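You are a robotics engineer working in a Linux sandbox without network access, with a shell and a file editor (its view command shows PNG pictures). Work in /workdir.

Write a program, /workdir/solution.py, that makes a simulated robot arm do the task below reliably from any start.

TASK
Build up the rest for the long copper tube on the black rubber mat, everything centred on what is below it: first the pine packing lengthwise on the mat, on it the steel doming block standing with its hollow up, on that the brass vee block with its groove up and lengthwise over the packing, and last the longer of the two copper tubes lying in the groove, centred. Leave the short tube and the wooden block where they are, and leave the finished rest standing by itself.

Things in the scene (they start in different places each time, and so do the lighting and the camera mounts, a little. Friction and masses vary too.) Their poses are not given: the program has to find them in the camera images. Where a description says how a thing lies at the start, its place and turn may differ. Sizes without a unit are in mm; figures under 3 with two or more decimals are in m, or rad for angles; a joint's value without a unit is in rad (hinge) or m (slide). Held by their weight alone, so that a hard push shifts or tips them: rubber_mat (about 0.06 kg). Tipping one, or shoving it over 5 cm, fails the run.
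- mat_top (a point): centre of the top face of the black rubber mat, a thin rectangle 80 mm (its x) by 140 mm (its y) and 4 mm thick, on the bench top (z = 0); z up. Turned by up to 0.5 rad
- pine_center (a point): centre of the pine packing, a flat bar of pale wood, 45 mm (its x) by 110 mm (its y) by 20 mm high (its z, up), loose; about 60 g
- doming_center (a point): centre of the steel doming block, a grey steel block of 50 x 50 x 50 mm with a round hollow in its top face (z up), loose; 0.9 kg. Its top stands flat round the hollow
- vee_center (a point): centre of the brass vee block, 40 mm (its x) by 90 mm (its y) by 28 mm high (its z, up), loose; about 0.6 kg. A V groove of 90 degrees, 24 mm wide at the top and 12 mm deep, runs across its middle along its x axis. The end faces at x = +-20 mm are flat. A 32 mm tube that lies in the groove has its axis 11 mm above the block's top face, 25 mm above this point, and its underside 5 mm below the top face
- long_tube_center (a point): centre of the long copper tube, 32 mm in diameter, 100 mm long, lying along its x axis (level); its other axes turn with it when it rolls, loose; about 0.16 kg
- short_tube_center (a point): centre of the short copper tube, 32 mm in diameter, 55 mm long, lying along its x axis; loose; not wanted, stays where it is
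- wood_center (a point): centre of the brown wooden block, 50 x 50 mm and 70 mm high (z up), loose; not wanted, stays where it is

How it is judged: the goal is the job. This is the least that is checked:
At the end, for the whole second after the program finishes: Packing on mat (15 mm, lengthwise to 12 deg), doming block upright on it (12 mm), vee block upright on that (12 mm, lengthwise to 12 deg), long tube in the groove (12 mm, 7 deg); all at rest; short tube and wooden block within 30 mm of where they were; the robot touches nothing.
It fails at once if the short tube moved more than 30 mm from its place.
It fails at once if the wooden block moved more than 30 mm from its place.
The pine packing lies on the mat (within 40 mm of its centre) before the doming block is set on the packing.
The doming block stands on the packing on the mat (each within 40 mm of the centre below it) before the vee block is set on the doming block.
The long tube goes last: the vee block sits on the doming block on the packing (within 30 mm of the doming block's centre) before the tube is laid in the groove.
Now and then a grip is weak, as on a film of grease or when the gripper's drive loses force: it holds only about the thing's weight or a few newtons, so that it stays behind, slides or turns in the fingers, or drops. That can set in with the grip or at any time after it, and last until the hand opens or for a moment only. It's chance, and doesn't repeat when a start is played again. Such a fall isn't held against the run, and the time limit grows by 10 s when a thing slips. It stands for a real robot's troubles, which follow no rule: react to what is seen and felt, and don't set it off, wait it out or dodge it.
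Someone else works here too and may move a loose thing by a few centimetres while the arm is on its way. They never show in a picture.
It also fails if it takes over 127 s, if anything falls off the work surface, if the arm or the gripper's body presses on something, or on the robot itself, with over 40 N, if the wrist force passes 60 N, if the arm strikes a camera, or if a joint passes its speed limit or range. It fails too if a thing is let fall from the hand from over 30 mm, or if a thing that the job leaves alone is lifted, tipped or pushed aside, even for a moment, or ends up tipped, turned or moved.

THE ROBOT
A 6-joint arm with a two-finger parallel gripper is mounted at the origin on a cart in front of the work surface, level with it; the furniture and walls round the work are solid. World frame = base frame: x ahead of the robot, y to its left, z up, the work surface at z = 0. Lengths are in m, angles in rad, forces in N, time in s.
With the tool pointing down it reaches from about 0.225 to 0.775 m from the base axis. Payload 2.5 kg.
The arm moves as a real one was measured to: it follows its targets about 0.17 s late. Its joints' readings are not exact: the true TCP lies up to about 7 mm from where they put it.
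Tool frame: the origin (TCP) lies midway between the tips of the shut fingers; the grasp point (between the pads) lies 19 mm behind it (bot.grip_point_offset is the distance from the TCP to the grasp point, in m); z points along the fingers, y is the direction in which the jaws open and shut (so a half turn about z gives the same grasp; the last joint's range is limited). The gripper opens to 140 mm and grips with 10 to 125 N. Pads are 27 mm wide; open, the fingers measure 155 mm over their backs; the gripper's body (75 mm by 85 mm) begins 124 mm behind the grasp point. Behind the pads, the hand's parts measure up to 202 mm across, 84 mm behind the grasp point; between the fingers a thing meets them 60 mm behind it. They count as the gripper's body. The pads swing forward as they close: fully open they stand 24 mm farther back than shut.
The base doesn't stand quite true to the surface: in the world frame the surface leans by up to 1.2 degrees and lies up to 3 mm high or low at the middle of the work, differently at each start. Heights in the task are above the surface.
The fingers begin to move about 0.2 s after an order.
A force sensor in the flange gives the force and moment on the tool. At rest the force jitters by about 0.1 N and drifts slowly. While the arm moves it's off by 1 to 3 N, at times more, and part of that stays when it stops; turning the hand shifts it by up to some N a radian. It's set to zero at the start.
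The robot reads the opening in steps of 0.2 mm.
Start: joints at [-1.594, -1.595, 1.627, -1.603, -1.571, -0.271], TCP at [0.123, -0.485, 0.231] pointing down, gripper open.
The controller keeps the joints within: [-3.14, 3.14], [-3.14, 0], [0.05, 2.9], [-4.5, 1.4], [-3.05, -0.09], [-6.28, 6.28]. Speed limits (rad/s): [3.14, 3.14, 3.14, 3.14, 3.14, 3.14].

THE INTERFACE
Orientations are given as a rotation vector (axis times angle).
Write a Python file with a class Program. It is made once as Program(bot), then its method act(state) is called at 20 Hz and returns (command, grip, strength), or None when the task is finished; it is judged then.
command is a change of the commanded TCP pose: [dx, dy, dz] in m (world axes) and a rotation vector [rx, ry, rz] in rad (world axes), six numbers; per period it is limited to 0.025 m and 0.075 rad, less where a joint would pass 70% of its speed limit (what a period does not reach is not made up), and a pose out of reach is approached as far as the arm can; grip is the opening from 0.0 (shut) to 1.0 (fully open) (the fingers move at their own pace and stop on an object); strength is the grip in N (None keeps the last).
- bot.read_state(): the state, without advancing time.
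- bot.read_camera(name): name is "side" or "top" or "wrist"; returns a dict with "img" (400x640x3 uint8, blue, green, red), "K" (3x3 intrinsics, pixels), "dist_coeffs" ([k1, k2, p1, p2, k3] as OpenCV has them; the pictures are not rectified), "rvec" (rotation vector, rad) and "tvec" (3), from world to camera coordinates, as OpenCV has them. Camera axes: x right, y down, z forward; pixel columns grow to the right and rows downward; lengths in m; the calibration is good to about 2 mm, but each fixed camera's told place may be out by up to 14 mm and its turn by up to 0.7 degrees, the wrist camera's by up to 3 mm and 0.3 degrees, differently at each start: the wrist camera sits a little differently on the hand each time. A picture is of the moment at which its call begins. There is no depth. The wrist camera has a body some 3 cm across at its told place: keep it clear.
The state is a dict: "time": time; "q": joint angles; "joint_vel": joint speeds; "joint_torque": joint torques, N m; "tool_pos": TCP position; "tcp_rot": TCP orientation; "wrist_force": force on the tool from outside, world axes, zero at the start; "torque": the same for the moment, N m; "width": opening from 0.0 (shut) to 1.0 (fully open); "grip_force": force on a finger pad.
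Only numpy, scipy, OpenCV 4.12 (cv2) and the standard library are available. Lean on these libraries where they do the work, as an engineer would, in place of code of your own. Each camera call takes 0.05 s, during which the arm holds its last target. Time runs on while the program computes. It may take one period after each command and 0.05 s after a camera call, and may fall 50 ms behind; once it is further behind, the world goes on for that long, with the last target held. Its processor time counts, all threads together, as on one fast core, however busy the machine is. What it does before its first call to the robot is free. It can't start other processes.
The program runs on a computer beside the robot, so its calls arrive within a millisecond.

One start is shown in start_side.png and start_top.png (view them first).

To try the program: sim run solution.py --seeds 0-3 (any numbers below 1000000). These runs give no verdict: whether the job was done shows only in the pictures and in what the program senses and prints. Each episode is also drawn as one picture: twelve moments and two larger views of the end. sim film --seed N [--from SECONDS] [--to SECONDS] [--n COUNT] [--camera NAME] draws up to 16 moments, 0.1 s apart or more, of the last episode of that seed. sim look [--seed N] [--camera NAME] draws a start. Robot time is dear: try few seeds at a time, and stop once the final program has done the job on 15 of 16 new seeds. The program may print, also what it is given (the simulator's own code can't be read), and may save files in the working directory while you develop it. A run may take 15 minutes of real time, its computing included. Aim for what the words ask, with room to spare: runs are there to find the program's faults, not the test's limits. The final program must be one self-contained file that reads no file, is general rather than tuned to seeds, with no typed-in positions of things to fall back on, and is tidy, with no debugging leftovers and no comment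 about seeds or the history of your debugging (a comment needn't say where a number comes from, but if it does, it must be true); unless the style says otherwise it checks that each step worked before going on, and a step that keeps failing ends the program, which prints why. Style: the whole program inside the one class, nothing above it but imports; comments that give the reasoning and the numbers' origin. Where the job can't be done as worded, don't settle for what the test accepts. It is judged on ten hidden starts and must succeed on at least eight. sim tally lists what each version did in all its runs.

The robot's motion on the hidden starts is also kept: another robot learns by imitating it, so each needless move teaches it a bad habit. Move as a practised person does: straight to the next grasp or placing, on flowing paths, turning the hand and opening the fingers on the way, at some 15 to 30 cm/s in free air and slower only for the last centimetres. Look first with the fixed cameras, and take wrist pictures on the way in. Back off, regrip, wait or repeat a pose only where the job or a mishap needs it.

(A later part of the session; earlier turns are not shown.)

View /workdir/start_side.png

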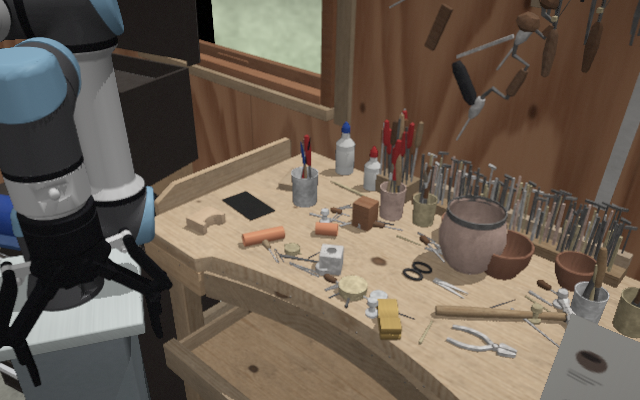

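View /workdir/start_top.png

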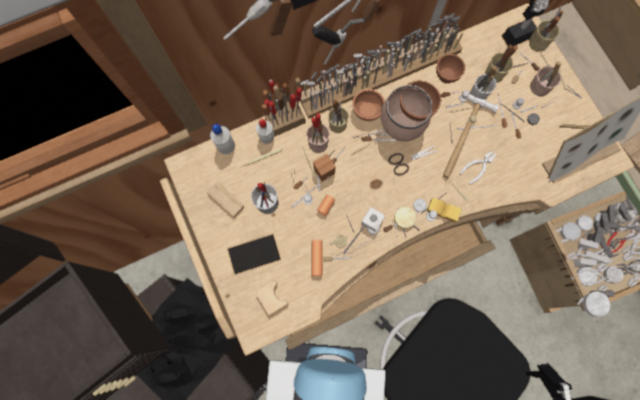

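```bash
cd /workdir && cat -n solution.py | sed -n 1,480p
```

```bash
cd /workdir && cat -n solution.py | sed -n '481,$p'
```

```bash
cd /workdir && cat dev/ttop.py dev/tmap.py dev/go.sh dev/wrap.py dev/cap.py dev/ed.py; sim tally | tail -40
```

```text
     1	from collections import Counter, deque
     2	from types import SimpleNamespace
     3	
     4	import cv2
     5	import numpy as np
     6	from scipy.optimize import least_squares
     7	from scipy.spatial.transform import Rotation
     8	
     9	
    10	class Program:
    11	    """Stacks packing, doming block, vee block and long tube on the mat.
    12	
    13	    The top camera gives a rough map (to some 25 mm). The wrist camera refines each pose on the
    14	    way in by fitting the thing's known edges, watches the thing in the fingers, and checks it
    15	    after release. The hand always points down, so a pose is (x, y, z, yaw); a thing's pose is
    16	    that of its centre, with the yaw along its length. Each step is a generator of commands.
    17	    """
    18	
    19	    class Mishap(Exception):
    20	        """A step did not work; the thing has to be found and taken again."""
    21	
    22	    class NewRoute(Exception):
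    23	        """Something seen on the way calls for another route."""
    24	
    25	    # Length, width and height from the task.
    26	    SIZE = {
    27	        "mat": (0.140, 0.080, 0.004),
    28	        "packing": (0.110, 0.045, 0.020),
    29	        "doming block": (0.050, 0.050, 0.050),
    30	        "vee block": (0.090, 0.040, 0.028),
    31	        "long tube": (0.100, 0.032, 0.032),
    32	        "short tube": (0.055, 0.032, 0.032),
    33	        "wooden block": (0.050, 0.050, 0.070),
    34	    }
    35	    STACK = ("mat", "packing", "doming block", "vee block", "long tube")
    36	    # Height of each centre over the bench in the finished rest, from the same sizes.
    37	    LEVEL = {"mat": 0.002, "packing": 0.014, "doming block": 0.049, "vee block": 0.088, "long tube": 0.113}
    38	    # How far the fingertips reach below a thing's centre, and the grip in N. The tips stay at
    39	    # least 5 mm off whatever is beside the thing's seat: for the tube that is the vee block's
    40	    # top, 11 mm below its axis.
    41	    GRASP = {"packing": (0.004, 15), "doming block": (0.010, 40),
    42	             "vee block": (0.007, 30), "long tube": (0.006, 18)}
    43	    # Fitted to wrist pictures: the hollow's radius, chamfers that stand in for the blocks' rounded
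    44	    # edges, and how far the bright bench seems to reach over the mat's edge.
    45	    HOLLOW_RADIUS = 0.0125
    46	    CHAMFER = {"packing": 0.0005, "doming block": 0.002, "vee block": 0.0005, "wooden block": 0.002}
    47	    BLEED = 0.0006
    48	    # The least search score that counts as a find from above; true finds score 0.6 and more.
    49	    MIN_SCORE = 0.4
    50	    # How far a pose may be from the one that an edge fit starts with.
    51	    SPREAD = np.array([0.01, 0.01, 0.008, 0.2])
    52	
    53	    FULL_OPENING = 0.140
    54	    SPEED = 0.27          # free-air speed
    55	    ACCELERATION = 0.6
    56	    TURN_LENGTH = 0.28    # a radian of yaw takes as long as this much travel: about 1 rad/s
    57	    CORNER = 0.05         # lifting, travel and descent overlap by this much
    58	    CLEAR_HEIGHT = 0.085  # over the wooden block (70 mm) and the bench's rail (about 60 mm)
    59	    SIDEWAYS = np.array([1, 1, 0, TURN_LENGTH])
    60	    MAP_STEP = 0.004
    61	    ATTEMPTS = 4
    62	
    63	    def __init__(self, bot):
    64	        cv2.setNumThreads(1)
    65	        self.bot = bot
    66	        self.script = self.job()
    67	        self.state = None
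    68	        self.mount_error = np.zeros(3)
    69	        self.things = {}
    70	        self.bench, self.obstacles, self.map_origin = None, [], None
    71	        self.map_shift, self.map_errors = np.zeros(2), []
    72	        self.grip = None      # how the current thing is taken
    73	        self.in_hand = None   # its pose in the hand, with its tilt as a fifth number
    74	        self.unmatched = 0    # pictures in a row that did not show it there
    75	        self.opening, self.strength = self.FULL_OPENING, None
    76	        self.target = self.sent = None  # where the hand should be, and has been told to be
    77	        self.climb, self.velocity = 0.0, np.zeros(4)
    78	        self.clock, self.periods = 0.0, 0
    79	        self.forces, self.recent = deque(maxlen=10), deque(maxlen=8)
    80	
    81	    def act(self, state):
    82	        self.state = state
    83	        self.forces.append(state["wrist_force"][2])
    84	        return next(self.script, None)
    85	
    86	    # -------------------------------------------------------------------- the job
    87	
    88	    def job(self):
    89	        self.target = self.hand_pose(self.state)
    90	        self.sent = self.target.copy()
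    91	        try:
    92	            self.survey()
    93	        except self.Mishap as mishap:
    94	            print(f"Stopped: {mishap}.")
    95	            return
    96	        self.clock = self.bot.read_state()["time"]
    97	        level, failures = 1, Counter()
    98	        while level < len(self.STACK):
    99	            support, name = self.STACK[level - 1:level + 1]
   100	            try:
   101	                if self.things[name].lost:
   102	                    yield from self.find_again(name)
   103	                yield from self.pick(name, support)
   104	                yield from self.place(name, support)
   105	                level += 1
   106	            except self.Mishap as mishap:
   107	                print(f"{self.state['time']:.1f} s: {mishap}.")
   108	                failures[name] += 1
   109	                if failures[name] == self.ATTEMPTS:
   110	                    print(f"Stopped: the {name} is not in place after {self.ATTEMPTS} attempts.")
   111	                    return
   112	                if self.disturbed(support):
   113	                    level -= 1
   114	        print("The rest is built.")
   115	
   116	    def pick(self, name, support):
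   117	        """Goes to the thing, following it with the wrist camera, and closes on it."""
   118	        thing = self.things[name]
   119	        route = self.plan_pick(name, support)
   120	
   121	        def aim():
   122	            goal = self.grasp_pose(name, thing.pose, route.grip)
   123	            goal[3] = self.nearest_yaw(name, goal[3], route.end[3])
   124	            gate = self.top_of(name) + 0.015
   125	            fresh = self.state["time"] - thing.seen < 0.6 or self.target[2] < gate
   126	            return goal, gate, thing.sightings >= 2 and fresh and not thing.doubts
   127	
   128	        def look(view):
   129	            nonlocal route
   130	            self.track(view, name)
   131	            self.glance(view, name)
   132	            # If the thing turns out to lie tight against another, another grasp may suit it better.
   133	            goal, gate, _ = aim()
   134	            if self.target[2] > gate and self.crowding(name, goal, route.grip) > route.crowding + 0.1:
   135	                other = self.plan_pick(name, support)
   136	                if other.grip != route.grip or abs(other.end[3] - goal[3]) > 0.5:
   137	                    route = other
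   138	                    raise self.NewRoute
   139	                route.crowding = other.crowding
   140	
   141	        while True:
   142	            self.grip = route.grip
   143	            self.opening = self.grip.span + self.grip.play
   144	            try:
   145	                touched = yield from self.fly(route, aim, look)
   146	                break
   147	            except self.NewRoute:
   148	                pass
   149	            except self.Mishap:
   150	                thing.lost = True
   151	                raise self.Mishap(f"the {name} is not where it was")
   152	        thing.lost = True
   153	        if touched and self.target[2] > aim()[0][2] + 0.007:
   154	            raise self.Mishap(f"the fingers met something on the way down to the {name}")
   155	
   156	        self.opening, self.strength = 0.0, self.GRASP[name][1]
   157	        yield from self.wait(0.8, until=lambda: self.state["grip_force"] > 0.6 * self.strength)
   158	        self.check_grip(name)
   159	        if self.state["grip_force"] < 0.4 * self.strength:
   160	            yield from self.let_go(name)
   161	            thing.lost = False
   162	            raise self.Mishap(f"the grip on the {name} is weak")
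   163	        # Closing centres the thing between the pads and squares it to them.
   164	        hand = self.hand_pose(self.state)
   165	        along = (thing.pose - hand)[:2] @ [np.cos(hand[3]), np.sin(hand[3])]
   166	        self.in_hand = np.array([along, 0, thing.pose[2] - hand[2], self.grip.turn, 0])
   167	        self.unmatched = 0
   168	        if thing.home is None:
   169	            thing.home = thing.pose.copy()
   170	
   171	    def place(self, name, support):
   172	        """Sets the thing on its support; or back on the bench if that would come to no good."""
   173	        thing, below = self.things[name], self.things[support]
   174	        gripped_at = self.in_hand[2]
   175	
   176	        def seat():
   177	            # The slow part of the descent begins higher if the support's height is not well known.
   178	            return self.seat(name) + [0, 0, max(2 * self.uncertainty(support)[2] - 0.004, 0), 0]
   179	
   180	        def look(view):
   181	            self.track(view, support, partly_hidden=True)
   182	            self.glance(view, support)
   183	            if self.disturbed(support):
   184	                raise self.NewRoute(f"the {support} has been shifted")
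   185	            if abs(self.in_hand[4]) > 0.25:
   186	                raise self.NewRoute(f"the {name} has turned in the fingers")
   187	            # A failing grip is best put right at the nearer end of the way.
   188	            failing = gripped_at - self.in_hand[2] > 0.005 or self.state["grip_force"] < 0.4 * self.strength
   189	            to_home, to_seat = (np.hypot(*(pose - view.hand)[:2]) for pose in (thing.home, below.pose))
   190	            if failing and to_home < to_seat / 2:
   191	                raise self.NewRoute(f"the grip on the {name} is failing")
   192	
   193	        try:
   194	            yield from self.set_down(name, seat, look,
   195	                                     lambda: self.uncertainty(support)[:2].max() < 0.003 and below.doubts < 3)
   196	        except self.NewRoute as reason:
   197	            yield from self.set_down(name, lambda: thing.home, lambda view: None, lambda: True)
   198	            raise self.Mishap(f"{reason}, so the {name} was put down again")
   199	        shift, askew, height = self.off_seat(name)
   200	        # About half of what the task allows.
   201	        if shift > 0.006 or askew > 0.08 or height > 0.01:
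   202	            raise self.Mishap(f"the {name} sits {1000 * shift:.0f} mm and {np.degrees(askew):.0f} degrees "
   203	                              f"off its place on the {support}")
   204	
   205	    def set_down(self, name, seat, watch, trusted):
   206	        """Carries the held thing to `seat()`, lowers it until it is borne, lets go and looks at it."""
   207	        thing = self.things[name]
   208	        route = self.plan_carry(name, self.target, seat(), self.grip)
   209	
   210	        def aim():
   211	            pose = seat()
   212	            yaw = self.nearest_yaw(name, pose[3] - self.in_hand[3], route.end[3])
   213	            goal = np.r_[pose[:3] - self.to_world([0, 0, 0, yaw], self.in_hand[:3]), yaw]
   214	            # A tilted thing touches sooner, and one that the camera has lost may hang anyhow.
   215	            goal[2] += self.SIZE[name][0] / 2 * max(abs(np.sin(self.in_hand[4])) - 0.04, 0)
   216	            goal[2] += 0.015 * (self.unmatched > 2)
   217	            return goal, goal[2] + 0.018, trusted()
   218	
   219	        def look(view):
   220	            self.track_held(view, name)
   221	            self.hide(view, name, self.held_pose(view.hand))
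   222	            watch(view)
   223	
   224	        try:
   225	            borne = yield from self.fly(route, aim, look, carrying=name)
   226	        except self.Mishap:
   227	            # A thing that fell is looked for below where it left the hand.
   228	            thing.pose[:2] = self.state["tool_pos"][:2]
   229	            self.check_grip(name)
   230	            borne = False
   231	        if not borne:
   232	            if seat() is not thing.home:
   233	                raise self.NewRoute("its support was not found")
   234	            print(f"{self.state['time']:.1f} s: the bench was not felt under the {name}.")
   235	        self.forget(name, self.held_pose(self.hand_pose(self.state))[:4])
   236	        yield from self.let_go(name)
   237	
   238	        # The check is made as the hand starts up; after the last thing it goes well clear.
   239	        top = self.top_of(name)
   240	        clear = top + (0.06 if name == self.STACK[-1] else 0.005)
   241	        yield from self.rise(top + 0.07, look=lambda view: self.track(view, name),
   242	                             until=lambda: thing.sightings >= 2 and self.target[2] > clear)
   243	        if not thing.sightings or thing.doubts > 1:
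   244	            thing.lost = True
   245	            raise self.Mishap(f"the {name} is not where it was let go")
   246	
   247	    def let_go(self, name):
   248	        self.opening = self.grip.span + min(self.grip.play, 0.02)
   249	        yield from self.wait(1.0, until=lambda: self.gap() > self.grip.span + 0.005)
   250	
   251	    def gap(self):
   252	        return self.state["width"] * self.FULL_OPENING
   253	
   254	    def check_grip(self, name):
   255	        if abs(self.gap() - self.grip.span) > 0.007:
   256	            raise self.Mishap(f"the {name} is not in the fingers")
   257	
   258	    def find_again(self, name):
   259	        """Looks for a thing that fell or is not where it was: first close by, then from higher up."""
   260	        thing = self.things[name]
   261	        self.opening = self.grip.span + self.grip.play
   262	        support = self.STACK[self.STACK.index(name) - 1]
   263	        yaws = np.arange(0, self.symmetry(name), np.pi / 24)
   264	        low = max(self.top_of(support) + 0.06, 0.13)
   265	        for height, turn, reach in ((low, 0, 0.12), (0.25, 0, 0.3), (0.25, np.pi / 2, 0.3)):
   266	            # Turning the hand uncovers what the fingers hid.
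   267	            yield from self.rise(max(height, self.target[2]))
   268	            if turn:
   269	                outward = np.arctan2(self.target[1], self.target[0])
   270	                yield from self.spin(self.target[3] + np.copysign(turn, outward - self.target[3]))
   271	            yield from self.wait(0.2)
   272	            view = self.picture("wrist")
   273	            self.track(view, support)
   274	            # It may lie on the bench, or on what has been built so far.
   275	            places = [([*thing.pose[:2], self.bench_height() + self.SIZE[name][2] / 2], reach), (self.seat(name), 0.06)]
   276	            finds = [self.locate(view, name, centre, radius, yaws, 0.003) for centre, radius in places]
   277	            finds = [find for find in finds if find and find.in_sight > 0.6 and find.matched > 0.7]
   278	            if finds:
   279	                self.forget(name, max(finds, key=lambda find: find.matched).pose)
   280	                break
   281	        else:
   282	            # The wrist camera has ruled out the old place, and the other things are known.
   283	            view = self.picture("top")
   284	            for other in set(self.things) - {"mat"}:
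   285	                self.hide(view, other, self.things[other].pose - [*self.map_shift, 0, 0])
   286	            score, pose = self.search_bench(view, name)
   287	            if score < 1.4 * self.MIN_SCORE:
   288	                raise self.Mishap(f"the {name} is not to be seen lying upright")
   289	            self.forget(name, pose + [*self.map_shift, 0, 0])
   290	        if not 0.225 < np.hypot(*thing.pose[:2]) < 0.775:
   291	            thing.lost = True
   292	            raise self.Mishap(f"the {name} lies out of reach")
   293	
   294	    # ------------------------------------------------------------- what is where
   295	
   296	    def survey(self):
   297	        """Maps the things and the clutter with the top camera, before the arm is in the way."""
   298	        view = self.picture("top")
   299	        self.calibrate_wrist()
   300	        # Each find is masked, so that the long tube is not taken for the short one as well.
   301	        for name in self.SIZE:
   302	            score, pose = self.search_bench(view, name)
   303	            if score > self.MIN_SCORE:
   304	                self.things[name] = SimpleNamespace(mapped=pose, home=None)
   305	                self.forget(name, pose)
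   306	                self.hide(view, name, pose)
   307	            elif name in self.STACK:
   308	                raise self.Mishap(f"the top camera does not show the {name}")
   309	        # The bench's front edge is hard to see, but between the things there is surely bench.
   310	        self.bench = cv2.convexHull(np.float32([thing.pose[:2] for thing in self.things.values()]))
   311	
   312	        # Any other patch 50 mm across that is not bench-coloured is a cup, pot, bottle, wall or floor.
   313	        colour, free, self.map_origin = self.plan_view(view, [0.55, 0, 0.05], (0.45, 0.65), self.MAP_STEP)
   314	        light, red, yellow = cv2.split(colour)
   315	        other = np.uint8(((yellow < -0.045) | (red > 0.1) | ((light < -0.3) & (yellow < 0.01))) & (free > 0))
   316	        other = cv2.morphologyEx(other, cv2.MORPH_CLOSE, np.ones((3, 3)))
   317	        other = cv2.morphologyEx(other, cv2.MORPH_OPEN, cv2.getStructuringElement(cv2.MORPH_ELLIPSE, (13, 13)))
   318	        # Floor has no bench (60 mm, say) between it and the robot.
   319	        wood = (abs(yellow) < 0.045) & (abs(red) < 0.05) & (light > -0.3)
   320	        floor = (other > 0) & (np.cumsum(wood, axis=1) * self.MAP_STEP < 0.06)
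   321	        clutter = (other > 0) & ~floor
   322	        # A rail runs along the bench's left edge, that is where floor shows to the left of the mat.
   323	        floor[:round((self.things["mat"].pose[1] - self.map_origin[1]) / self.MAP_STEP)] = False
   324	
   325	        def room(mask):
   326	            return cv2.distanceTransform(np.uint8(~mask), cv2.DIST_L2, 5) * self.MAP_STEP
   327	
   328	        # (Height, free distance at each cell) of the rail, 25 mm thick, of the cups, and of the
   329	        # tools standing in them, which keep inside the rim. Sizes are measured in the pictures.
   330	        self.obstacles = [(0.06, room(floor) - 0.025), (0.09, room(clutter)), (0.21, room(clutter) + 0.012)]
   331	
   332	    def search_bench(self, view, name):
   333	        """Searches the part of the bench within the arm's reach (0.775 m), and a little beyond."""
   334	        yaws = np.arange(0, self.symmetry(name), np.pi / 24)
   335	        return self.search(view, name, [0.54, 0, self.SIZE[name][2] / 2], (0.27, 0.47), yaws, 0.003)
   336	
   337	    def forget(self, name, pose):
   338	        """Starts a thing's estimate afresh from a rough pose."""
   339	        thing = self.things[name]
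   340	        thing.pose, thing.information = np.array(pose), np.zeros((4, 4))
   341	        thing.sightings, thing.seen, thing.doubts, thing.lost = 0, 0.0, 0, False
   342	
   343	    def locate(self, view, name, centre, reach, yaws, step):
   344	        score, guess = self.search(view, name, centre, reach, yaws, step)
   345	        # Much may be hidden, so the bar is low; the fit then shows whether it is the thing.
   346	        return self.fit(view, name, guess, self.SPREAD) if score > 0.3 else None
   347	
   348	    def in_view(self, view, name):
   349	        place = self.things[name].pose[:3]
   350	        u, v = self.project(view, place)
   351	        return 40 < u < 600 and 25 < v < 350 and np.hypot(*(place - view.place)[:2]) < 0.24
   352	
   353	    def track(self, view, name, partly_hidden=False):
   354	        """Improves a thing's pose from a wrist picture; searches round about if it has been moved."""
   355	        thing = self.things[name]
   356	        if not self.in_view(view, name):
   357	            return
   358	        best = self.fit(view, name, thing.pose, self.SPREAD)
   359	        if not best or best.matched < 0.85 or not thing.sightings:
   360	            other = self.locate(view, name, thing.pose, 0.06, thing.pose[3] + np.arange(-4, 5) * 0.12, 0.002)
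   361	            enough = 0.25 if partly_hidden and not thing.sightings else 0.7
   362	            if other and other.in_sight > enough and other.matched > 0.75 and (
   363	                    not best or other.matched * other.strength > best.matched * best.strength):
   364	                best = other
   365	        if not best or best.in_sight < (0.25 if partly_hidden else 0.6):
   366	            return
   367	        if best.matched < 0.7:
   368	            thing.doubts += best.in_sight > 0.6 and best.matched < 0.5
   369	            return
   370	        change = best.pose - thing.pose
   371	        if thing.sightings and np.hypot(*change[:2]) > 0.007:
   372	            if best.in_sight < 0.6 and self.uncertainty(name)[:2].max() < 0.002:
   373	                return
   374	            self.forget(name, thing.pose)
   375	        # Older pictures fade: the arm's own error differs from place to place.
   376	        thing.information = 0.6 * thing.information + best.information
   377	        thing.pose = thing.pose + np.linalg.solve(thing.information, best.information @ change)
   378	        thing.sightings += 1
   379	        thing.seen, thing.doubts = self.state["time"], 0
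   380	        if thing.mapped is not None:
   381	            self.shift_map(thing)
   382	
   383	    def uncertainty(self, name):
   384	        """Standard errors of a thing's x, y and z."""
   385	        return np.sqrt(np.diag(np.linalg.inv(self.things[name].information + np.diag(self.SPREAD ** -2))))[:3]
   386	
   387	    def glance(self, view, wanted):
   388	        """Uses a picture also for the nearest other thing that has not yet been seen twice."""
   389	        names = [name for name, thing in self.things.items()
   390	                 if name != wanted and thing.home is None and thing.sightings < 2 and self.in_view(view, name)
   391	                 and view.free[tuple(np.int32(self.project(view, thing.pose[:3]))[::-1])]]
   392	        if names:
   393	            self.track(view, min(names, key=lambda name: np.hypot(*(self.things[name].pose - view.hand)[:2])))
   394	
   395	    def shift_map(self, thing):
   396	        """The top camera errs much the same everywhere, so each first close look corrects the map."""
   397	        self.map_errors.append((thing.pose - thing.mapped)[:2])
   398	        thing.mapped = None
   399	        # The median sets aside a thing that has been moved meanwhile; while votes are few, zero is one.
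   400	        votes = self.map_errors + [np.zeros(2)] * (len(self.map_errors) < 3)
   401	        self.map_shift = np.clip(np.median(votes, axis=0), -0.025, 0.025)
   402	        for other in self.things.values():
   403	            if other.mapped is not None and not other.lost:
   404	                other.pose[:2] = other.mapped[:2] + self.map_shift
   405	
   406	    def track_held(self, view, name):
   407	        """Follows the thing in the fingers, in case it slides or tilts there."""
   408	        view = SimpleNamespace(**{**vars(view), "blur": 1.0})  # it moves with the camera
   409	        guess = self.held_pose(view.hand)
   410	        spread = np.array([0.004, 0.002, 0.006, 0.05, 0.08])
   411	        best, weight = self.fit(view, name, guess, spread), 0.4
   412	        # A passing background can spoil one picture, so only a clear and lasting mismatch counts.
   413	        self.unmatched = 0 if best and best.matched > 0.55 else self.unmatched + 1
   414	        if self.unmatched >= 2:
   415	            slips = ((0.008, 0), (0, 0), (0.003, 0.2), (0.003, -0.2), (0.003, 0.45), (0.003, -0.45))
   416	            fits = [self.fit(view, name, np.r_[guess[:4] - [0, 0, drop, 0], tilt], spread) for drop, tilt in slips]
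   417	            best, weight = max((f for f in fits if f and f.matched > 0.85), key=lambda f: f.strength, default=None), 1.0
   418	        if best and best.matched > 0.7:
   419	            # The pads keep it centred and square, whatever else it does.
   420	            x, _, z = self.to_world([0, 0, 0, -view.hand[3]], best.pose[:3] - view.hand[:3])
   421	            self.in_hand += weight * ([x, 0, z, self.grip.turn, best.pose[4]] - self.in_hand)
   422	
   423	    def held_pose(self, hand):
   424	        return np.r_[self.to_world(hand, self.in_hand[:3]), hand[3] + self.in_hand[3], self.in_hand[4]]
   425	
   426	    def seat(self, name):
   427	        """Where a thing belongs. The doming block is square, so "lengthwise" comes from the packing."""
   428	        layers = self.STACK[:self.STACK.index(name)]
   429	        pose = self.things[layers[-1]].pose + [0, 0, 0, np.pi / 2 * (name == "long tube")]
   430	        if name == "vee block":
   431	            pose[3] = self.things["packing"].pose[3]
   432	        # Each layer in place is one more measurement of the bench's height.
   433	        base = np.median([self.things[layer].pose[2] - self.LEVEL[layer] for layer in layers])
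   434	        pose[2] = base + self.LEVEL[name]
   435	        return pose
   436	
   437	    def off_seat(self, name):
   438	        """How far a thing is from its seat: sideways, in yaw and in height."""
   439	        error = self.things[name].pose - self.seat(name)
   440	        return np.hypot(*error[:2]), abs(self.wrap(error[3], self.symmetry(name))), abs(error[2])
   441	
   442	    def disturbed(self, name):
   443	        """Has a thing that was set in place since been shifted by two thirds of what the task allows?"""
   444	        return name != "mat" and np.any(np.greater(self.off_seat(name)[:2], (0.008, 0.14)))
   445	
   446	    def bench_height(self):
   447	        return self.top_of("mat") - self.SIZE["mat"][2]
   448	
   449	    def top_of(self, name):
   450	        return self.things[name].pose[2] + self.SIZE[name][2] / 2
   451	
   452	    def symmetry(self, name):
   453	        return np.pi / 2 if self.SIZE[name][0] == self.SIZE[name][1] else np.pi
   454	
   455	    def nearest_yaw(self, name, yaw, near):
   456	        return near + self.wrap(yaw - near, self.symmetry(name))
   457	
   458	    # --------------------------------------------------------------------- routes
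   459	
   460	    def grips(self, name):
   461	        """Ways to take a thing, with a cost in metres of detour: across, then with less play, then end to end."""
   462	        length, width, _ = self.SIZE[name]
   463	        ways = [(0.0, width, 0.03, 0.0), (0.0, width, 0.014, 0.1)]
   464	        if length > width:
   465	            ways += [(np.pi / 2, length, 0.022, 0.4), (np.pi / 2, length, 0.014, 0.5)]
   466	        return [SimpleNamespace(turn=turn, span=span, play=play, cost=cost) for turn, span, play, cost in ways]
   467	
   468	    def grasp_pose(self, name, pose, grip):
   469	        return pose - [0, 0, self.GRASP[name][0] + self.pad_retreat(grip.span), grip.turn]
   470	
   471	    def plan_pick(self, name, support):
   472	        """Takes the grasp that makes fetching and carrying cheapest together."""
   473	        height = max(self.CLEAR_HEIGHT + 0.03, self.top_of(support) + 0.02, self.top_of(name) + 0.04)
   474	        best = None
   475	        for grip in self.grips(name):
   476	            for end in self.turns(name, self.grasp_pose(name, self.things[name].pose, grip), self.target):
   477	                crowding = self.crowding(name, end, grip)
   478	                route = self.plan(name, self.target, end, height, grip, False)
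   479	                route.crowding = crowding
   480	                route.cost += grip.cost + crowding + self.plan_carry(name, end, self.seat(name), grip).cost
```

```text
   481	                if best is None or route.cost < best.cost:
   482	                    best = route
   483	            if best.crowding < 0.1:
   484	                break
   485	        return best
   486	
   487	    def plan_carry(self, name, start, seat, grip):
   488	        goal = self.grasp_pose(name, seat, grip)
   489	        underside = seat[2] - self.SIZE[name][2] / 2 - goal[2]
   490	        height = max(self.CLEAR_HEIGHT - underside, goal[2] + 0.03, start[2] + 0.03 * (start[2] < 0.1))
   491	        routes = [self.plan(name, start, end, height, grip, True) for end in self.turns(name, goal, start)]
   492	        for route in routes:
   493	            route.cost += self.crowding(name, route.end, grip)
   494	        return min(routes, key=lambda route: route.cost)
   495	
   496	    def turns(self, name, goal, start):
   497	        """The goal with each equivalent yaw that is within a half turn, the arm's own swing allowed for."""
   498	        outward = np.arctan2(goal[1], goal[0])
   499	        near = start[3] + (outward - np.arctan2(start[1], start[0])) / 2
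   500	        yaws = self.nearest_yaw(name, goal[3], near) + np.arange(-2, 3) * self.symmetry(name)
   501	        # The last joint is near zero with the camera facing outward, and its range is 6.28.
   502	        return [np.r_[goal[:3], yaw] for yaw in yaws if abs(yaw - near) <= np.pi and abs(yaw - outward) < 5]
   503	
   504	    def plan(self, name, start, end, height, grip, carrying):
   505	        """The cheapest of a fan of arcs, at the lowest height or with the knuckles or all of it over the tools."""
   506	        chord = (end - start)[:2]
   507	        distance = np.linalg.norm(chord)
   508	        sideways = np.array([-chord[1], chord[0], 0, 0]) / max(distance, 0.1)
   509	        turn, swing = end[3] - start[3], np.arctan2(end[1], end[0]) - np.arctan2(start[1], start[0])
   510	        turning = self.TURN_LENGTH * max(abs(turn), 0.75 * abs(turn - swing))
   511	        routes = []
   512	        for level in (height, max(height, 0.15), max(height, 0.24)):
   513	            for bow in (0, 0.025, -0.025, 0.05, -0.05, 0.08, -0.08, 0.11, -0.11):
   514	                length = max(np.hypot(distance, 2.2 * bow), turning, 1e-4)
   515	                routes.append(SimpleNamespace(start=start.copy(), end=end, bow=bow * sideways, height=level, grip=grip,
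   516	                                              length=length, cost=length + 3 * level + 0.5 * abs(bow) + 0.1 * turning))
   517	        best = None
   518	        for route in sorted(routes, key=lambda route: route.cost):
   519	            if best and route.cost > best.cost:
   520	                break
   521	            route.cost += self.hazard(name, route, carrying)
   522	            if best is None or route.cost < best.cost:
   523	                best = route
   524	        return best
   525	
   526	    @staticmethod
   527	    def along(route, share):
   528	        share = np.asarray(share)[..., None]
   529	        return route.start + share * (route.end - route.start) + np.sin(np.pi * share) * route.bow
   530	
   531	    def hand_discs(self, grip):
   532	        """The hand as discs (x, y, height of the underside, radius) in its own frame.
   533	
   534	        A finger is 27 mm wide and 8 mm thick at the tip, and 75 mm higher its knuckle stands out
   535	        31 mm from the pad; the space between counts as filled. Then come body and camera.
   536	        """
   537	        opening = grip.span + grip.play
   538	        fingers = [(x, side * (opening / 2 + 0.003 + 0.31 * min(z, 0.065)), z + self.pad_retreat(opening), 0.008)
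   539	                   for z in np.arange(8) * 0.01 for side in (1, -1) for x in (0.007, -0.007)]
   540	        links = [(0, side * 0.05, 0.11, 0.018) for side in (1, -1)]
   541	        return fingers + links + [(0, 0, 0.14, 0.055), (0.083, -0.009, 0.205, 0.02)]
   542	
   543	    def clearance(self, poses, discs, names):
   544	        """At each pose, the discs' least distance from the mapped obstacles and the named things."""
   545	        x, y, z, radius = np.transpose(discs)
   546	        places = (poses[:, :1] + 1j * poses[:, 1:2]) + np.exp(1j * poses[:, 3:]) * (x + 1j * y)
   547	        cells = np.float32((np.dstack([places.real, places.imag]) - self.map_origin - self.map_shift) / self.MAP_STEP)
   548	        rooms = [(top, cv2.remap(room, cells, None, cv2.INTER_LINEAR, borderMode=cv2.BORDER_REPLICATE))
   549	                 for top, room in self.obstacles]
   550	        rooms += [(self.top_of(name), self.distance_to(name, places)) for name in names]
   551	        return np.min([np.maximum(room - radius, poses[:, 2:3] + z - top) for top, room in rooms], axis=(0, 2))
   552	
   553	    def distance_to(self, name, places):
   554	        """Distance in plan from a thing's footprint; places are complex numbers x + iy."""
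   555	        pose, half = self.things[name].pose, np.array(self.SIZE[name]) / 2
   556	        local = (places - complex(*pose[:2])) * np.exp(-1j * pose[3])
   557	        x, y = abs(local.real) - half[0], abs(local.imag) - half[1]
   558	        return np.hypot(np.maximum(x, 0), np.maximum(y, 0)) + np.minimum(np.maximum(x, y), 0)
   559	
   560	    def crowding(self, name, pose, grip):
   561	        """The cost, in metres of detour, of having the open hand at a pose; none with 12 mm to spare."""
   562	        # What the thing stands on, or is to stand on, is no obstacle.
   563	        others = [other for other, thing in self.things.items() if other not in (name, "mat")
   564	                  and not (other in self.STACK and np.hypot(*(thing.pose - pose)[:2]) < 0.03)]
   565	        return 0.8 * max(1 - self.clearance(pose[None], self.hand_discs(grip), others)[0] / 0.012, 0) ** 2
   566	
   567	    def hazard(self, name, route, carrying):
   568	        """The cost, in metres of detour, of what a route passes on its way."""
   569	        length, width, height = self.SIZE[name]
   570	        poses = self.along(route, np.linspace(0, 1, 21))
   571	        # The hand is still rising over the first few centimetres, and sinking over the last.
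   572	        from_end = np.minimum(np.arange(21), np.arange(21)[::-1]) / 20 * route.length
   573	        poses[:, 2] = route.height - self.CORNER * np.maximum(1 - np.sqrt(from_end / self.CORNER), 0) ** 2
   574	        discs = self.hand_discs(route.grip)
   575	        if carrying:
   576	            end = np.exp(1j * route.grip.turn) * (length - width) / 2
   577	            discs += [(side * end.real, side * end.imag, self.GRASP[name][0] - height / 2, 0.65 * width)
   578	                      for side in (1, -1)]
   579	        room = self.clearance(poses, discs, [])
   580	        # 25 mm covers the map's error; near an end with less, it is enough to draw steadily away.
   581	        way = np.linspace(0, route.length, 21)
   582	        wanted = np.minimum(0.025, np.minimum(room[0] + 0.2 * way, room[-1] + 0.2 * way[::-1]))
   583	        cost = np.max(np.maximum(wanted - room, 0) / 0.02) ** 2
   584	        if carrying:
   585	            # As anyone would, keep a load over the bench and off what has to be left alone.
   586	            places = poses[:, 0] + 1j * poses[:, 1]
   587	            cost += sum(0.2 * np.mean(self.distance_to(other, places) < length / 2)
   588	                        for other in self.things if other not in self.STACK)
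   589	            inside = [cv2.pointPolygonTest(self.bench, tuple(p - self.map_shift), True) for p in poses[::2, :2]]
   590	            cost += 6 * np.mean(np.maximum(np.negative(inside) - 0.01, 0))
   591	        return cost
   592	
   593	    # --------------------------------------------------------------------- motion
   594	
   595	    def period(self, look=None):
   596	        """Begins a control period, with a wrist picture every third. Returns the time to move for.
   597	
   598	        The target stands still while a picture is taken; that time is shared between the commands
   599	        before and after it, so that the arm keeps its pace.
   600	        """
   601	        self.periods += 1
   602	        if look and self.periods % 3 == 0:
   603	            look(self.picture("wrist"))
   604	        now = self.bot.read_state()["time"] + (0.025 if look and self.periods % 3 == 2 else 0)
   605	        elapsed, self.clock = np.clip(now - self.clock, 0.025, 0.08), now
   606	        return elapsed
   607	
   608	    def command(self):
   609	        """The step towards the target, kept inside the controller's limits so that none of it is lost."""
   610	        # Should some be lost all the same, it shows once the hand has had 0.4 s to settle.
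   611	        self.recent.append(self.sent * self.SIDEWAYS)
   612	        if len(self.recent) == self.recent.maxlen and np.ptp(self.recent, axis=0).max() < 0.001:
   613	            error = self.hand_pose(self.state) - self.sent
   614	            error[2:] = 0, self.wrap(error[3], 2 * np.pi)
   615	            if np.linalg.norm(error * self.SIDEWAYS) > 0.0015:
   616	                self.sent += error
   617	                self.recent.clear()
   618	        step = self.target - self.sent
   619	        # The last joint makes up for the first one's swing; 70 % of its speed is 0.11 rad a period.
   620	        swing = (self.sent[0] * step[1] - self.sent[1] * step[0]) / (self.sent[:2] @ self.sent[:2])
   621	        step /= max(1, np.linalg.norm(step[:3]) / 0.0249, abs(step[3]) / 0.0749, abs(step[3] - swing) / 0.1)
   622	        self.sent += step
   623	        return [*step[:3], 0, 0, step[3]], self.opening / self.FULL_OPENING, self.strength
   624	
   625	    def pace(self, gap, velocity, dt, top_speed):
   626	        """The next velocity for closing a gap as fast as the acceleration allows, without overshoot."""
   627	        distance = np.linalg.norm(gap)
   628	        kick = self.ACCELERATION * dt
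   629	        speed = min(top_speed, np.sqrt(kick ** 2 / 4 + 2 * self.ACCELERATION * distance) - kick / 2, distance / dt)
   630	        change = gap * speed / max(distance, 1e-9) - velocity
   631	        # Braking may be twice as hard, as a goal can come nearer while under way.
   632	        limit = kick * (2 if np.dot(change, velocity) < 0 else 1)
   633	        return velocity + change * min(1, limit / max(np.linalg.norm(change), 1e-9))
   634	
   635	    def wait(self, seconds, until=lambda: False):
   636	        deadline = self.state["time"] + seconds
   637	        self.climb, self.velocity = 0.0, np.zeros(4)
   638	        while self.state["time"] < deadline and not until():
   639	            self.period()
   640	            yield self.command()
   641	
   642	    def rise(self, height, look=None, until=lambda: False):
   643	        """Brakes and goes straight up. If `until` ends it early, the next move takes over at the same speed."""
   644	        while (abs(height - self.target[2]) > 0.0005 or np.any(self.velocity)) and not until():
   645	            dt = self.period(look)
   646	            self.velocity = self.pace(np.zeros(4), self.velocity, dt, 0)
   647	            self.climb = self.pace(height - self.target[2], self.climb, dt, 0.2)
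   648	            self.target += (self.velocity / [1, 1, 1, self.TURN_LENGTH] + [0, 0, self.climb, 0]) * dt
   649	            yield self.command()
   650	
   651	    def spin(self, yaw):
   652	        speed = 0.0
   653	        while abs(yaw - self.target[3]) > 0.001:
   654	            dt = self.period()
   655	            speed = self.pace((yaw - self.target[3]) * self.TURN_LENGTH, speed, dt, self.SPEED)
   656	            self.target[3] += speed * dt / self.TURN_LENGTH
   657	            yield self.command()
   658	
   659	    def fly(self, route, aim, look, carrying=None):
   660	        """Up, across and down in one sweep, to a goal that `look` keeps correcting.
   661	
   662	        `aim` gives the goal, the height of a gate above it, and whether the goal is trusted. The
   663	        hand passes the gate only when over a trusted goal. Returns whether it ended in a touch.
   664	        """
   665	        # `shift` is the offset from the planned route; it also absorbs any speed left from before.
   666	        progress, speed, shift, drift = 0.0, 0.0, np.zeros(4), self.velocity
   667	        waited, lowering = 0.0, False
   668	        while True:
   669	            # No pictures in the last millimetres: their pauses would blur the feel of the touch.
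   670	            dt = self.period(None if lowering and self.target[2] - aim()[0][2] < 0.008 else look)
   671	            if carrying:
   672	                self.check_grip(carrying)
   673	            goal, gate, sure = aim()
   674	            before, z = self.target, self.target[2]
   675	            if progress > 0 or z > (gate - 0.008 if route.length < 0.03 else route.height - self.CORNER):
   676	                speed = self.pace(route.length - progress, speed, dt, self.SPEED)
   677	                progress = min(progress + speed * dt, route.length)
   678	            share = progress / route.length
   679	            correction = (goal - route.end) * self.SIDEWAYS * min(1, 2 * share) - shift
   680	            astray = np.linalg.norm(correction * [1, 1, 0, 0.3])
   681	            # Below the gate only small corrections are made; for a large one the hand comes up first.
   682	            drift = self.pace(correction * (astray < 0.006 or z > gate - 0.003), drift, dt, 0.1)
   683	            shift += drift * dt
   684	            self.target = self.along(route, share) + shift / [1, 1, 1, self.TURN_LENGTH]
   685	            self.velocity = (self.target - before) * self.SIDEWAYS / dt
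   686	
   687	            left = route.length - progress
   688	            lowering = progress > 0 and left + astray < 0.008 and sure
   689	            if lowering:
   690	                # Slowing in proportion to the height left. The arm is stiff and late: a touch
   691	                # peaks at some 3 N per mm/s, so a load creeps the last 4.5 mm, and on until it is borne.
   692	                above = z - goal[2]
   693	                top_speed = 0.009 + 3.5 * max(above - 0.0045, 0) if carrying else 0.03 + 3.5 * above
   694	                self.climb = self.pace(-above - (0.05 if carrying else 0), self.climb, dt, min(top_speed, 0.2))
   695	            elif left < self.CORNER and progress > 0:
   696	                self.climb = self.pace(gate - z, self.climb, dt, 0.2)
   697	            else:
   698	                # From a high start the hand sinks all along the way.
   699	                level = route.height + max(route.start[2] - route.height, 0) * (1 - share)
   700	                self.climb = self.pace(level - z, self.climb, dt, 0.2)
   701	            self.target[2] = z + self.climb * dt
   702	
   703	            # The force reading wanders by a few N, so a touch is a rise over the last half second.
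   704	            if lowering and self.forces[-1] - min(self.forces) > (2.5 if carrying and above < 0.0045 else 6):
< truncated lines 225-338 >
...y in (0.07, -0.07) for x in (0.0038, 0.0118)])
   819	        seen = []
   820	        for inward, (edge, corner) in zip((1, -1), np.int32(self.project(view, model)).reshape(2, 2, 2)):
   821	            across = inward * np.diff(grey[edge[1] - 4:edge[1] + 5, edge[0] - 9:edge[0] + 10].mean(0))
   822	            u = edge[0] - 8.5 + self.peak(across[None])[0]
   823	            column = round(u) - 6 * inward
   824	            down = -np.diff(grey[corner[1] - 9:corner[1] + 10, column - 2:column + 3].mean(1))
   825	            seen += [u, corner[1] - 8.5 + self.peak(down[None])[0]]
   826	
   827	        def misfit(shift):
   828	            pixels = self.project(view, model - self.to_world([0, 0, 0, view.hand[3]], shift))
   829	            # The weak pull to zero reflects the stated 3 mm bound against half a pixel of noise.
   830	            return np.r_[pixels[range(4), [0, 1, 0, 1]] - seen, shift * 250]
   831	
   832	        shift = least_squares(misfit, np.zeros(3), x_scale=0.001).x
   833	        if np.abs(shift).max() < 0.006:
   834	            self.mount_error = shift
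   835	
   836	    @staticmethod
   837	    def peak(rows):
   838	        """Sub-sample place of each row's maximum."""
   839	        best = rows[:, 1:-1].argmax(1) + 1
   840	        left, top, right = (rows[np.arange(len(rows)), best + k] for k in (-1, 0, 1))
   841	        return best + np.clip((right - left) / (2 * (2 * top - left - right) + 1e-9), -0.5, 0.5)
   842	
   843	    def likeness(self, name, colour, view):
   844	        """0 to 1: how like a thing's material each colour is. Limits are read off pictures."""
   845	        light, red, yellow = np.moveaxis(colour, -1, 0)
   846	        ramp = self.ramp
   847	        if name == "mat":
   848	            # Glare lightens the mat; close up, the hand's shadow is as dark as that, but not as grey.
   849	            grey = 1 if view.camera == "top" else np.maximum(ramp(yellow, -0.01, -0.06), ramp(light, -0.75, -1.0))
   850	            return ramp(light, -0.5, -0.7) * grey
   851	        # From above things are mostly lit; close up they may lie deep in the hand's shadow.
   852	        lit = ramp(light, -0.6, -0.3) if view.camera == "top" else ramp(light, -1.6, -1.3)
   853	        if name == "packing":
   854	            wood = ramp(abs(red), 0.15, 0.1) * ramp(abs(yellow), 0.18, 0.12) * ramp(light, -1.3, -1.0)
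   855	            return wood * (0.85 + 0.15 * lit)
   856	        if name == "doming block":
   857	            return ramp(yellow, -0.07, -0.13) * (0.3 + 0.7 * lit) * ramp(light, -1.6, -1.3)
   858	        if name == "vee block":
   859	            return ramp(yellow, 0.15, 0.3) * ramp(red, 0.2, 0.12)
   860	        return ramp(red, 0.1, 0.18) * ramp(yellow, -0.06, 0.0) * ramp(yellow, 0.45, 0.35)
   861	
   862	    def plan_view(self, view, centre, reach, step):
   863	        """The picture laid flat on the level of `centre`; columns run along x, rows along y."""
   864	        axes = [c + np.arange(-r, r, step) for c, r in zip(centre[:2], np.broadcast_to(reach, 2))]
   865	        x, y = np.meshgrid(*axes)
   866	        colour, free = self.sample(view, self.project(view, np.dstack([x, y, np.full_like(x, centre[2])])))
   867	        return colour, free, np.array([x[0, 0], y[0, 0]])
   868	
   869	    def search(self, view, name, centre, reach, yaws, step):
   870	        """Best (score, pose) of a thing within `reach` of `centre`, by a sliding rectangle."""
   871	        length, width, height = self.SIZE[name]
   872	        # Flat-faced things are known by their top face, the others by their silhouette.
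   873	        level = centre[2] + (height / 2 if name in ("packing", "doming block") else 0)
   874	        colour, free, origin = self.plan_view(view, [*centre[:2], level], np.add(reach, length / 2 + 0.015), step)
   875	        rows, columns = free.shape
   876	        within = np.zeros_like(free)
   877	        rim = round((length / 2 + 0.015) / step)
   878	        within[rim:-rim, rim:-rim] = 1
   879	        layers = np.dstack([self.likeness(name, colour, view) * free, colour[..., 0], free, within])
   880	        side = int(0.9 * np.hypot(rows, columns))
   881	
   882	        def mean(layer, a, b):
   883	            return cv2.blur(layer, (int(a / step / 2) * 2 + 1, int(b / step / 2) * 2 + 1))
   884	
   885	        def ring(layer, inner, outer):
   886	            a, b = np.prod(inner), np.prod(outer)
   887	            return (b * mean(layer, *outer) - a * mean(layer, *inner)) / (b - a)
   888	
   889	        best = (0.0, None)
   890	        for yaw in yaws:
   891	            warp = cv2.getRotationMatrix2D((columns / 2, rows / 2), np.degrees(yaw), 1)
   892	            warp[:, 2] += ((side - columns) / 2, (side - rows) / 2)
   893	            like, light, seen, allowed = cv2.split(cv2.warpAffine(layers, warp, (side, side)))
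   894	            # What the hand hides counts as half a match.
   895	            inside = mean(like + (1 - seen) / 2 * (view.camera == "wrist"), length - 0.004, width - 0.004)
   896	            if name == "packing":
   897	                # Pine has the bench's colour: ask for all four edges round a smooth face.
   898	                along, across = (abs(cv2.Sobel(light, -1, k, 1 - k, scale=5)) for k in (1, 0))
   899	                seen = cv2.erode(seen, np.ones((3, 3)))
   900	                ends = mean(np.clip(along - across, 0, 1) * seen + 0.3 * (1 - seen), 0, width - 0.008)
   901	                sides = mean(np.clip(across - along, 0, 1) * seen + 0.3 * (1 - seen), length - 0.008, 0)
   902	                ends, sides = cv2.dilate(ends, np.ones((1, 3))), cv2.dilate(sides, np.ones((3, 1)))
   903	                dx, dy = round(length / 2 / step), round(width / 2 / step)
   904	                edges = np.roll(ends, dx, 1) * np.roll(ends, -dx, 1) * np.roll(sides, dy, 0) * np.roll(sides, -dy, 0)
   905	                rough = mean(np.minimum(along, 1) * seen, length - 0.016, width - 0.016)
   906	                score = np.sqrt(np.sqrt(np.maximum(edges, 0))) * inside ** 2 * (1 - rough)
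   907	            else:
   908	                spill = ring(like, (length + 0.004, width + 0.004), (length + 0.024, width + 0.024))
   909	                score = inside - spill
   910	                if name == "doming block":
   911	                    # Other grey things lie about; the hollow, darker than the face all round it, tells.
   912	                    face, shift = mean(light, 0.008, 0.008), round(0.018 / step)
   913	                    rims = np.sort([np.roll(face, k, axis) for k in (shift, -shift) for axis in (0, 1)], axis=0)
   914	                    hollow = self.ramp(rims[1] - mean(light, 0.014, 0.014), 0, 0.25)
   915	                    score = (inside - spill / 2) * (0.5 + 0.5 * hollow)
   916	            _, value, _, pixel = cv2.minMaxLoc(score * allowed)
   917	            if value > best[0]:
   918	                place = origin + step * (cv2.invertAffineTransform(warp) @ [*pixel, 1])
   919	                best = (value, np.r_[place, centre[2], yaw])
   920	        return best
   921	
   922	    def edge_pieces(self, view, name, pose):
   923	        """Visible edges in pieces of about 12 mm: both ends (body frame), and each piece's kind.
   924	
   925	        The pieces run clockwise in the picture. Kinds: 0 silhouette, 1 top edge, 2 rim of the hollow.
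   926	        """
   927	        points = self.corners(name)
   928	        pixels = np.float32(self.project(view, self.to_world(pose, points)))
   929	        hull = cv2.convexHull(pixels, returnPoints=False).ravel()
   930	        edges = [(points[i], points[j], 0) for i, j in zip(hull, np.roll(hull, -1))]
   931	        x, y, z = np.array(self.SIZE[name]) / 2 - self.CHAMFER.get(name, 0) / 2
   932	        if name in self.CHAMFER:
   933	            # A top edge is used by itself where it shows apart from the silhouette.
   934	            face = np.array([(x, y, z), (x, -y, z), (-x, -y, z), (-x, y, z)])
   935	            for p, q in zip(face, np.roll(face, -1, axis=0)):
   936	                middle = self.project(view, self.to_world(pose, (p + q) / 2))
   937	                if cv2.pointPolygonTest(pixels[hull], tuple(middle), True) > 2:
   938	                    edges.append((p, q, 1))
   939	        if name == "doming block":
   940	            rim = [np.array([np.cos(a), -np.sin(a), 0]) * self.HOLLOW_RADIUS + points.max(0) * [0, 0, 1]
   941	                   for a in np.arange(13) * np.pi / 6]
   942	            edges += [(p, q, 2) for p, q in zip(rim, rim[1:])]
   943	        pieces = []
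   944	        for p, q, kind in edges:
   945	            size = np.linalg.norm(q - p)
   946	            cuts = np.linspace(p, q, max(1, round(size / 0.012)) + 1)
   947	            # The chamfers' own edges are too short to measure, and the groove breaks the vee block's top.
   948	            pieces += [(a, b, kind) for a, b in zip(cuts, cuts[1:]) if size > 0.0045
   949	                       and not (name == "vee block" and abs(a[0] + b[0]) < 0.03 and a[2] > 0)]
   950	        return [np.array(column) for column in zip(*pieces)]
   951	
   952	    def edge_profiles(self, view, name, pose, span):
   953	        """For each piece of edge, how edge-like the picture is every half pixel across it, to +-`span`."""
   954	        start, end, kind = self.edge_pieces(view, name, pose)
   955	        a, b = (self.project(view, self.to_world(pose, p)) for p in (start, end))
   956	        normal = (b - a)[:, ::-1] * [1, -1] / (np.linalg.norm(b - a, axis=1, keepdims=True) + 1e-9)
   957	        offsets = np.arange(-span - 1, span + 1.1, 0.5)
   958	        along = a[:, None] + np.linspace(0.15, 0.85, 5)[:, None] * (b - a)[:, None]
   959	        grid = along[:, :, None] + offsets[:, None] * normal[:, None, None]
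   960	        colour, free = self.sample(view, grid.reshape(-1, len(offsets), 2))
   961	        colour = colour.reshape(*grid.shape[:3], 3).mean(1)
   962	        free = free.reshape(grid.shape[:3]).min(1)
   963	        change = colour[:, 4:] - colour[:, :-4]
   964	        # Any step in brightness may be an edge; a step out of the thing's own colour counts for more.
   965	        strength = np.sqrt(np.tanh(abs(change[..., 0]) / 0.5))
   966	        if name == "packing":
   967	            # Pine is a little darker than the bench, so a large step up beside its top is a shadow's far side.
   968	            strength *= 1 - 0.65 * self.ramp(change[..., 0], 0.1, 0.4) * (start[:, 2:] > 0)
   969	        else:
   970	            material = {"mat": (0.7, 0, 0), "doming block": (0, 0, 2), "vee block": (0, 0, -3)}.get(name, (0, -6, 0))
   971	            strength += 2 * (kind[:, None] == 0) * np.tanh(np.maximum(change @ material, 0))
   972	            strength += 1.5 * (kind[:, None] == 2) * np.tanh(np.maximum(change[..., 0], 0) / 0.3)
   973	        free = free[:, 4:] * free[:, :-4]
   974	        return SimpleNamespace(middle=(start + end) / 2, direction=end - start, kind=kind, pixel=(a + b) / 2,
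   975	                               normal=normal, strength=strength * free, free=free)
   976	
   977	    def align(self, view, name, pose):
   978	        """The pose, within 6 pixels of this one, whose edges all together lie best on the picture's.
   979	
   980	        Judging them together keeps one edge from settling on a shadow or on its neighbour.
   981	        """
   982	        edges = self.edge_profiles(view, name, pose, 10)
   983	        # Moves along x and y, towards the camera, and in yaw, each scaled to shift an edge by a pixel.
   984	        moves = np.zeros((4, len(pose)))
   985	        moves[:, :4] = np.eye(4)
   986	        moves[2, :3] = view.place - pose[:3]
   987	        base = self.project(view, self.to_world(pose, edges.middle))
   988	        effect = np.array([((self.project(view, self.to_world(pose + 1e-4 * move, edges.middle)) - base)
   989	                            * edges.normal).sum(1) / 1e-4 for move in moves])
   990	        scale = 1 / abs(effect).max(1, keepdims=True)
   991	        steps = np.mgrid[-6:7, -6:7, -3:4, -4:5].reshape(4, -1).T
   992	        index = np.clip(np.float32(steps) @ np.float32(2 * effect * scale) + 20.5, 0, 40).astype(np.intp)
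   993	        # What is hidden counts as a faint edge, so that it neither draws nor repels.
   994	        table = np.float32(edges.strength + 0.4 * (1 - edges.free))
   995	        score = np.take(table, index + 41 * np.arange(len(table))).mean(1)
   996	        return pose + steps[np.argmax(score - 0.002 * steps ** 2 @ [0.3, 0.3, 3, 0.5])] @ (moves * scale)
   997	
   998	    def fit(self, view, name, guess, spread):
   999	        """Fits a thing's edges to a wrist picture, starting from `guess`, which is good to `spread`.
  1000	
  1001	        Returns the pose, its information matrix, the share of the edges that is in sight, the share
  1002	        of those that is matched and their strength; None if too little is in sight.
  1003	        """
  1004	        pose = self.align(view, name, np.array(guess, float))
  1005	        for span in (2.5, 2.0):
  1006	            edges = self.edge_profiles(view, name, pose, span)
  1007	            offsets = np.arange(-span, span + 0.1, 0.5)
  1008	            index = self.peak(edges.strength * np.exp(-0.2 * (offsets / span) ** 2))
  1009	            visible = edges.free[:, abs(offsets) <= 1].min(1) > 0
  1010	            strength = edges.strength[np.arange(len(index)), np.int32(np.round(index))]
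  1011	            good = visible & (strength > 0.25)
  1012	            if good.sum() < 6:
  1013	                return None
  1014	            found = (edges.pixel + (index / 2 - span)[:, None] * edges.normal)[good]
  1015	
  1016	            def misfit(p):
  1017	                gap = (self.project(view, self.to_world(p, edges.middle[good])) - found) * edges.normal[good]
  1018	                return np.r_[gap.sum(1), 1.2 * view.blur * (p - guess) / spread]
  1019	
  1020	            result = least_squares(misfit, pose, loss="soft_l1", f_scale=0.6, x_scale=spread, max_nfev=5)
  1021	            pose = result.x
  1022	        hit = good.copy()
  1023	        hit[good] = abs(result.fun[:-len(pose)]) < 1.2
  1024	        # Sides, ends and hollow are judged apart: a bar pushed along its length still matches its sides.
  1025	        side = abs(edges.direction[:, 0]) > 0.7 * np.linalg.norm(edges.direction, axis=1)
  1026	        hollow = edges.kind == 2
  1027	        groups = [group & visible for group in (side & ~hollow, ~side & ~hollow, hollow, visible)]
  1028	        return SimpleNamespace(pose=pose, information=result.jac.T @ result.jac / view.blur ** 2,
  1029	                               in_sight=visible.mean(), strength=np.mean(strength * hit),
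  1030	                               matched=min(hit[group].mean() for group in groups if group.sum() >= 3))
```

```text
import sys; sys.argv+=['']*4
exec(open('dev/tmap.py').read().split("if __name__=='__main__':\n  ims")[0])
for s in eval(sys.argv[1]):
    d=pickle.load(open(f'data/s{s}.pkl','rb')); p=Program(Bot()); p.bot.st=d['state']; p.bot.c=d; v=p.picture('top'); o=''
    for n in p.SIZE:
        sc,q=p.search_bench(v,n); p.hide(v,n,q); s2,q2=p.search_bench(v,n); o+=f' {n[:5]} {sc:.2f}/{s2:.2f} ({q[0]:.2f},{q[1]:.2f})'
        if n=='packing': o+=f'[{q2[0]:.2f},{q2[1]:.2f}]'
    print(s,o)
import sys; sys.argv=sys.argv+['']*5
exec(open('dev/show.py').read().split("if __name__=='__main__':\n    s=")[0])
def surveyed(s):
    d=pickle.load(open(f'data/s{s}.pkl','rb')); p=Program(Bot()); p.bot.st=p.state=d['state']; p.bot.c=d; p.target=p.hand_pose(p.state); p.survey(); return p
def px(p,xy): return np.int32((np.asarray(xy)[...,:2]-p.map_origin)/p.MAP_STEP*2.5)
if __name__=='__main__':
  ims=[]
  for s in eval(sys.argv[1]):
    p=surveyed(s); v=p.picture('top'); L=p.plan_view(v,[.55,0,.05],(.45,.65),.004)[0][...,0]
    im=np.dstack([np.clip(180+L*150,0,255)]*3).astype(np.uint8); im[p.obstacles[1][1]<=0,2]=255; im[p.obstacles[0][1]<=0,0]=255; im=cv2.resize(im,None,fx=2.5,fy=2.5); o=''
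    for sup,n in zip(p.STACK,p.STACK[1:]):
        t=time.time(); r=p.plan_pick(n,sup); t=time.time()-t; c=p.plan_carry(n,r.end,p.seat(n),r.grip)
        for q,col in ((r,(255,0,0)),(c,(0,160,0))):
            P=p.along(q,np.linspace(0,1,20)); cv2.polylines(im,[px(p,P)],False,col,3 if q.height>.2 else 1); e=q.end
            cv2.line(im,px(p,e).tolist(),px(p,p.to_world(e,[.083,0,0])).tolist(),(0,200,255),1); cv2.line(im,px(p,p.to_world(e,[0,.08,0])).tolist(),px(p,p.to_world(e,[0,-.08,0])).tolist(),col,2)
            o+=f' | h{q.height:.2f} b{np.linalg.norm(q.bow):.2f} dy{q.end[3]-q.start[3]:+.1f} c{p.crowding(n,q.end,q.grip):.1f}/{p.hazard(n,q,q is c):.1f}'
        o+=f' g{r.grip.cost}'
        p.forget(n,np.r_[p.seat(n)]); p.target=c.end+[0,0,.05,0]
    print(s,o,f'{t*1e3:.0f}ms'); im=im.transpose(1,0,2)[::-1,::-1][30:480,40:700].copy(); cv2.putText(im,str(s),(5,25),0,1,(0,255,0),2); ims.append(im)
  cv2.imwrite('pics/c.png',np.vstack([np.hstack(ims[i:i+3]) for i in range(0,len(ims),3)]))
#!/bin/bash
# runs the program with logging, one seed at a time
cd /workdir
(cat solution.py; cat dev/wrap.py; [ -n "$EXTRA" ] && cat $EXTRA) > dev/logged.py
for s in "$@"; do
  rm -f data/run_*; sim run dev/logged.py --seeds $s | grep -v '^1 run\|printed:'
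  rm -rf data/r$s; mkdir -p data/r$s; mv data/run_* data/r$s/ 2>/dev/null
  python3 - <<P
import sys,os; sys.path.insert(0,'dev'); from lg import load
if os.path.exists('data/r$s/run_log.pkl'):
    L=load($s,False)[0]
    print('\n'.join('      '+e for e in L['ev'] if '${V:-}' or 'SEATED' in e))
P
done

import pickle as _pk
_Base=Program
class Program(_Base):
    def __init__(s,bot):
        super().__init__(bot); s.n=0; s.out=open('/workdir/data/run_log.pkl','wb',buffering=0); s.pend=[]
    def put(s,k,x): s.out.write(_pk.dumps((k,x)))
    def ev(s,*a):
        s.put('ev',f"{s.state['time']:.2f} "+' '.join(str(np.round(x*1e3,1).tolist()) if isinstance(x,np.ndarray) else str(x) for x in a))
    def act(s,st):
        try: r=super().act(st)
        finally:
            for v in s.pend: _pk.dump(v,open(f'/workdir/data/run_pic{v.n:04d}.pkl','wb'))
            s.pend=[]
        s.put('steps',(st,s.target.copy(),s.opening,None if s.in_hand is None else s.in_hand.copy()))
        return r
    def picture(s,c):
        v=super().picture(c); v.time=s.state['time']; v.n=s.n; s.n+=1; s.pend.append(v); return v
    def fit(s,v,n,g,sp,*a):
        r=super().fit(v,n,g,sp,*a); s.put('fits',(v.n,v.time,n,np.array(g),r)); return r
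    def fly(s,route,aim,look,carrying=None):
        s.ev('fly',carrying,route.start,route.end,'bow',route.bow[:2],f'h {route.height:.3f} len {route.length:.2f} cost {route.cost:.2f} {route.grip}')
        r=yield from super().fly(route,aim,look,carrying)
        s.ev('  end touch',r,'hand-goal',(s.hand_pose(s.state)-aim()[0])[:3],'goal',aim()[0],'inhand',s.in_hand if carrying else '')
        s.last_touch=round(1e3*(s.hand_pose(s.state)-aim()[0])[2],1)
        return r
    def off_seat(s,n):
        import sys
        if sys._getframe(1).f_code.co_name=='place':
            e=s.things[n].pose-s.seat(n); e[3]=s.wrap(e[3],s.symmetry(n)); s.ev('  SEATED',n,e,'touch',s.last_touch)
        return super().off_seat(n)
import pickle, glob, numpy as np
class Program:
    def __init__(s, bot):
        s.bot=bot
    def act(s, st):
        d={n:s.bot.read_camera(n) for n in ("top","side","wrist")}
        d['state']=st
        import time,os
        pickle.dump(d,open(f'/workdir/data/cap_{time.time():.5f}.pkl','wb'))
        return None
def rep(a,b,f='/workdir/solution.py'):
    s=open(f).read()
    assert s.count(a)==1,(s.count(a),a)
    open(f,'w').write(s.replace(a,b))
version 1, dev/cap.py: 2 runs, on seeds 0-1; peak wrist force 0 N, highest fall 0 mm, largest shift of a thing to be left alone 0 mm
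version 2, dev/cap.py: 48 runs, on seeds 0-47; peak wrist force 0 N, highest fall 0 mm, largest shift of a thing to be left alone 0 mm
version 3, dev/fly.py: 3 runs, on seeds 3-4,11; peak wrist force 2 N, highest fall 0 mm, largest shift of a thing to be left alone 0 mm
version 4, dev/fly.py: 2 runs, on seeds 9,14; peak wrist force 2 N, highest fall 0 mm, largest shift of a thing to be left alone 0 mm
version 5, dev/logged.py: 1 runs, on seeds 0; peak wrist force 32 N, highest fall 0 mm, largest shift of a thing to be left alone 0 mm
version 6, dev/logged.py: 6 runs, on seeds 1-6; peak wrist force 64 N, highest fall 0 mm, largest shift of a thing to be left alone 3 mm
version 7, dev/logged.py: 1 runs, on seeds 2; peak wrist force 63 N, highest fall 0 mm, largest shift of a thing to be left alone 3 mm
version 8, dev/logged.py: 5 runs, on seeds 2-3,7,14-15; peak wrist force 42 N, highest fall 0 mm, largest shift of a thing to be left alone 0 mm
version 9, dev/logged.py: 5 runs, on seeds 2,7,9,11,15; peak wrist force 18 N, highest fall 1 mm, largest shift of a thing to be left alone 0 mm
version 10, dev/logged.py: 6 runs, on seeds 8-13; peak wrist force 20 N, highest fall 1 mm, largest shift of a thing to be left alone 0 mm
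The program as it stands hasn't run.
```

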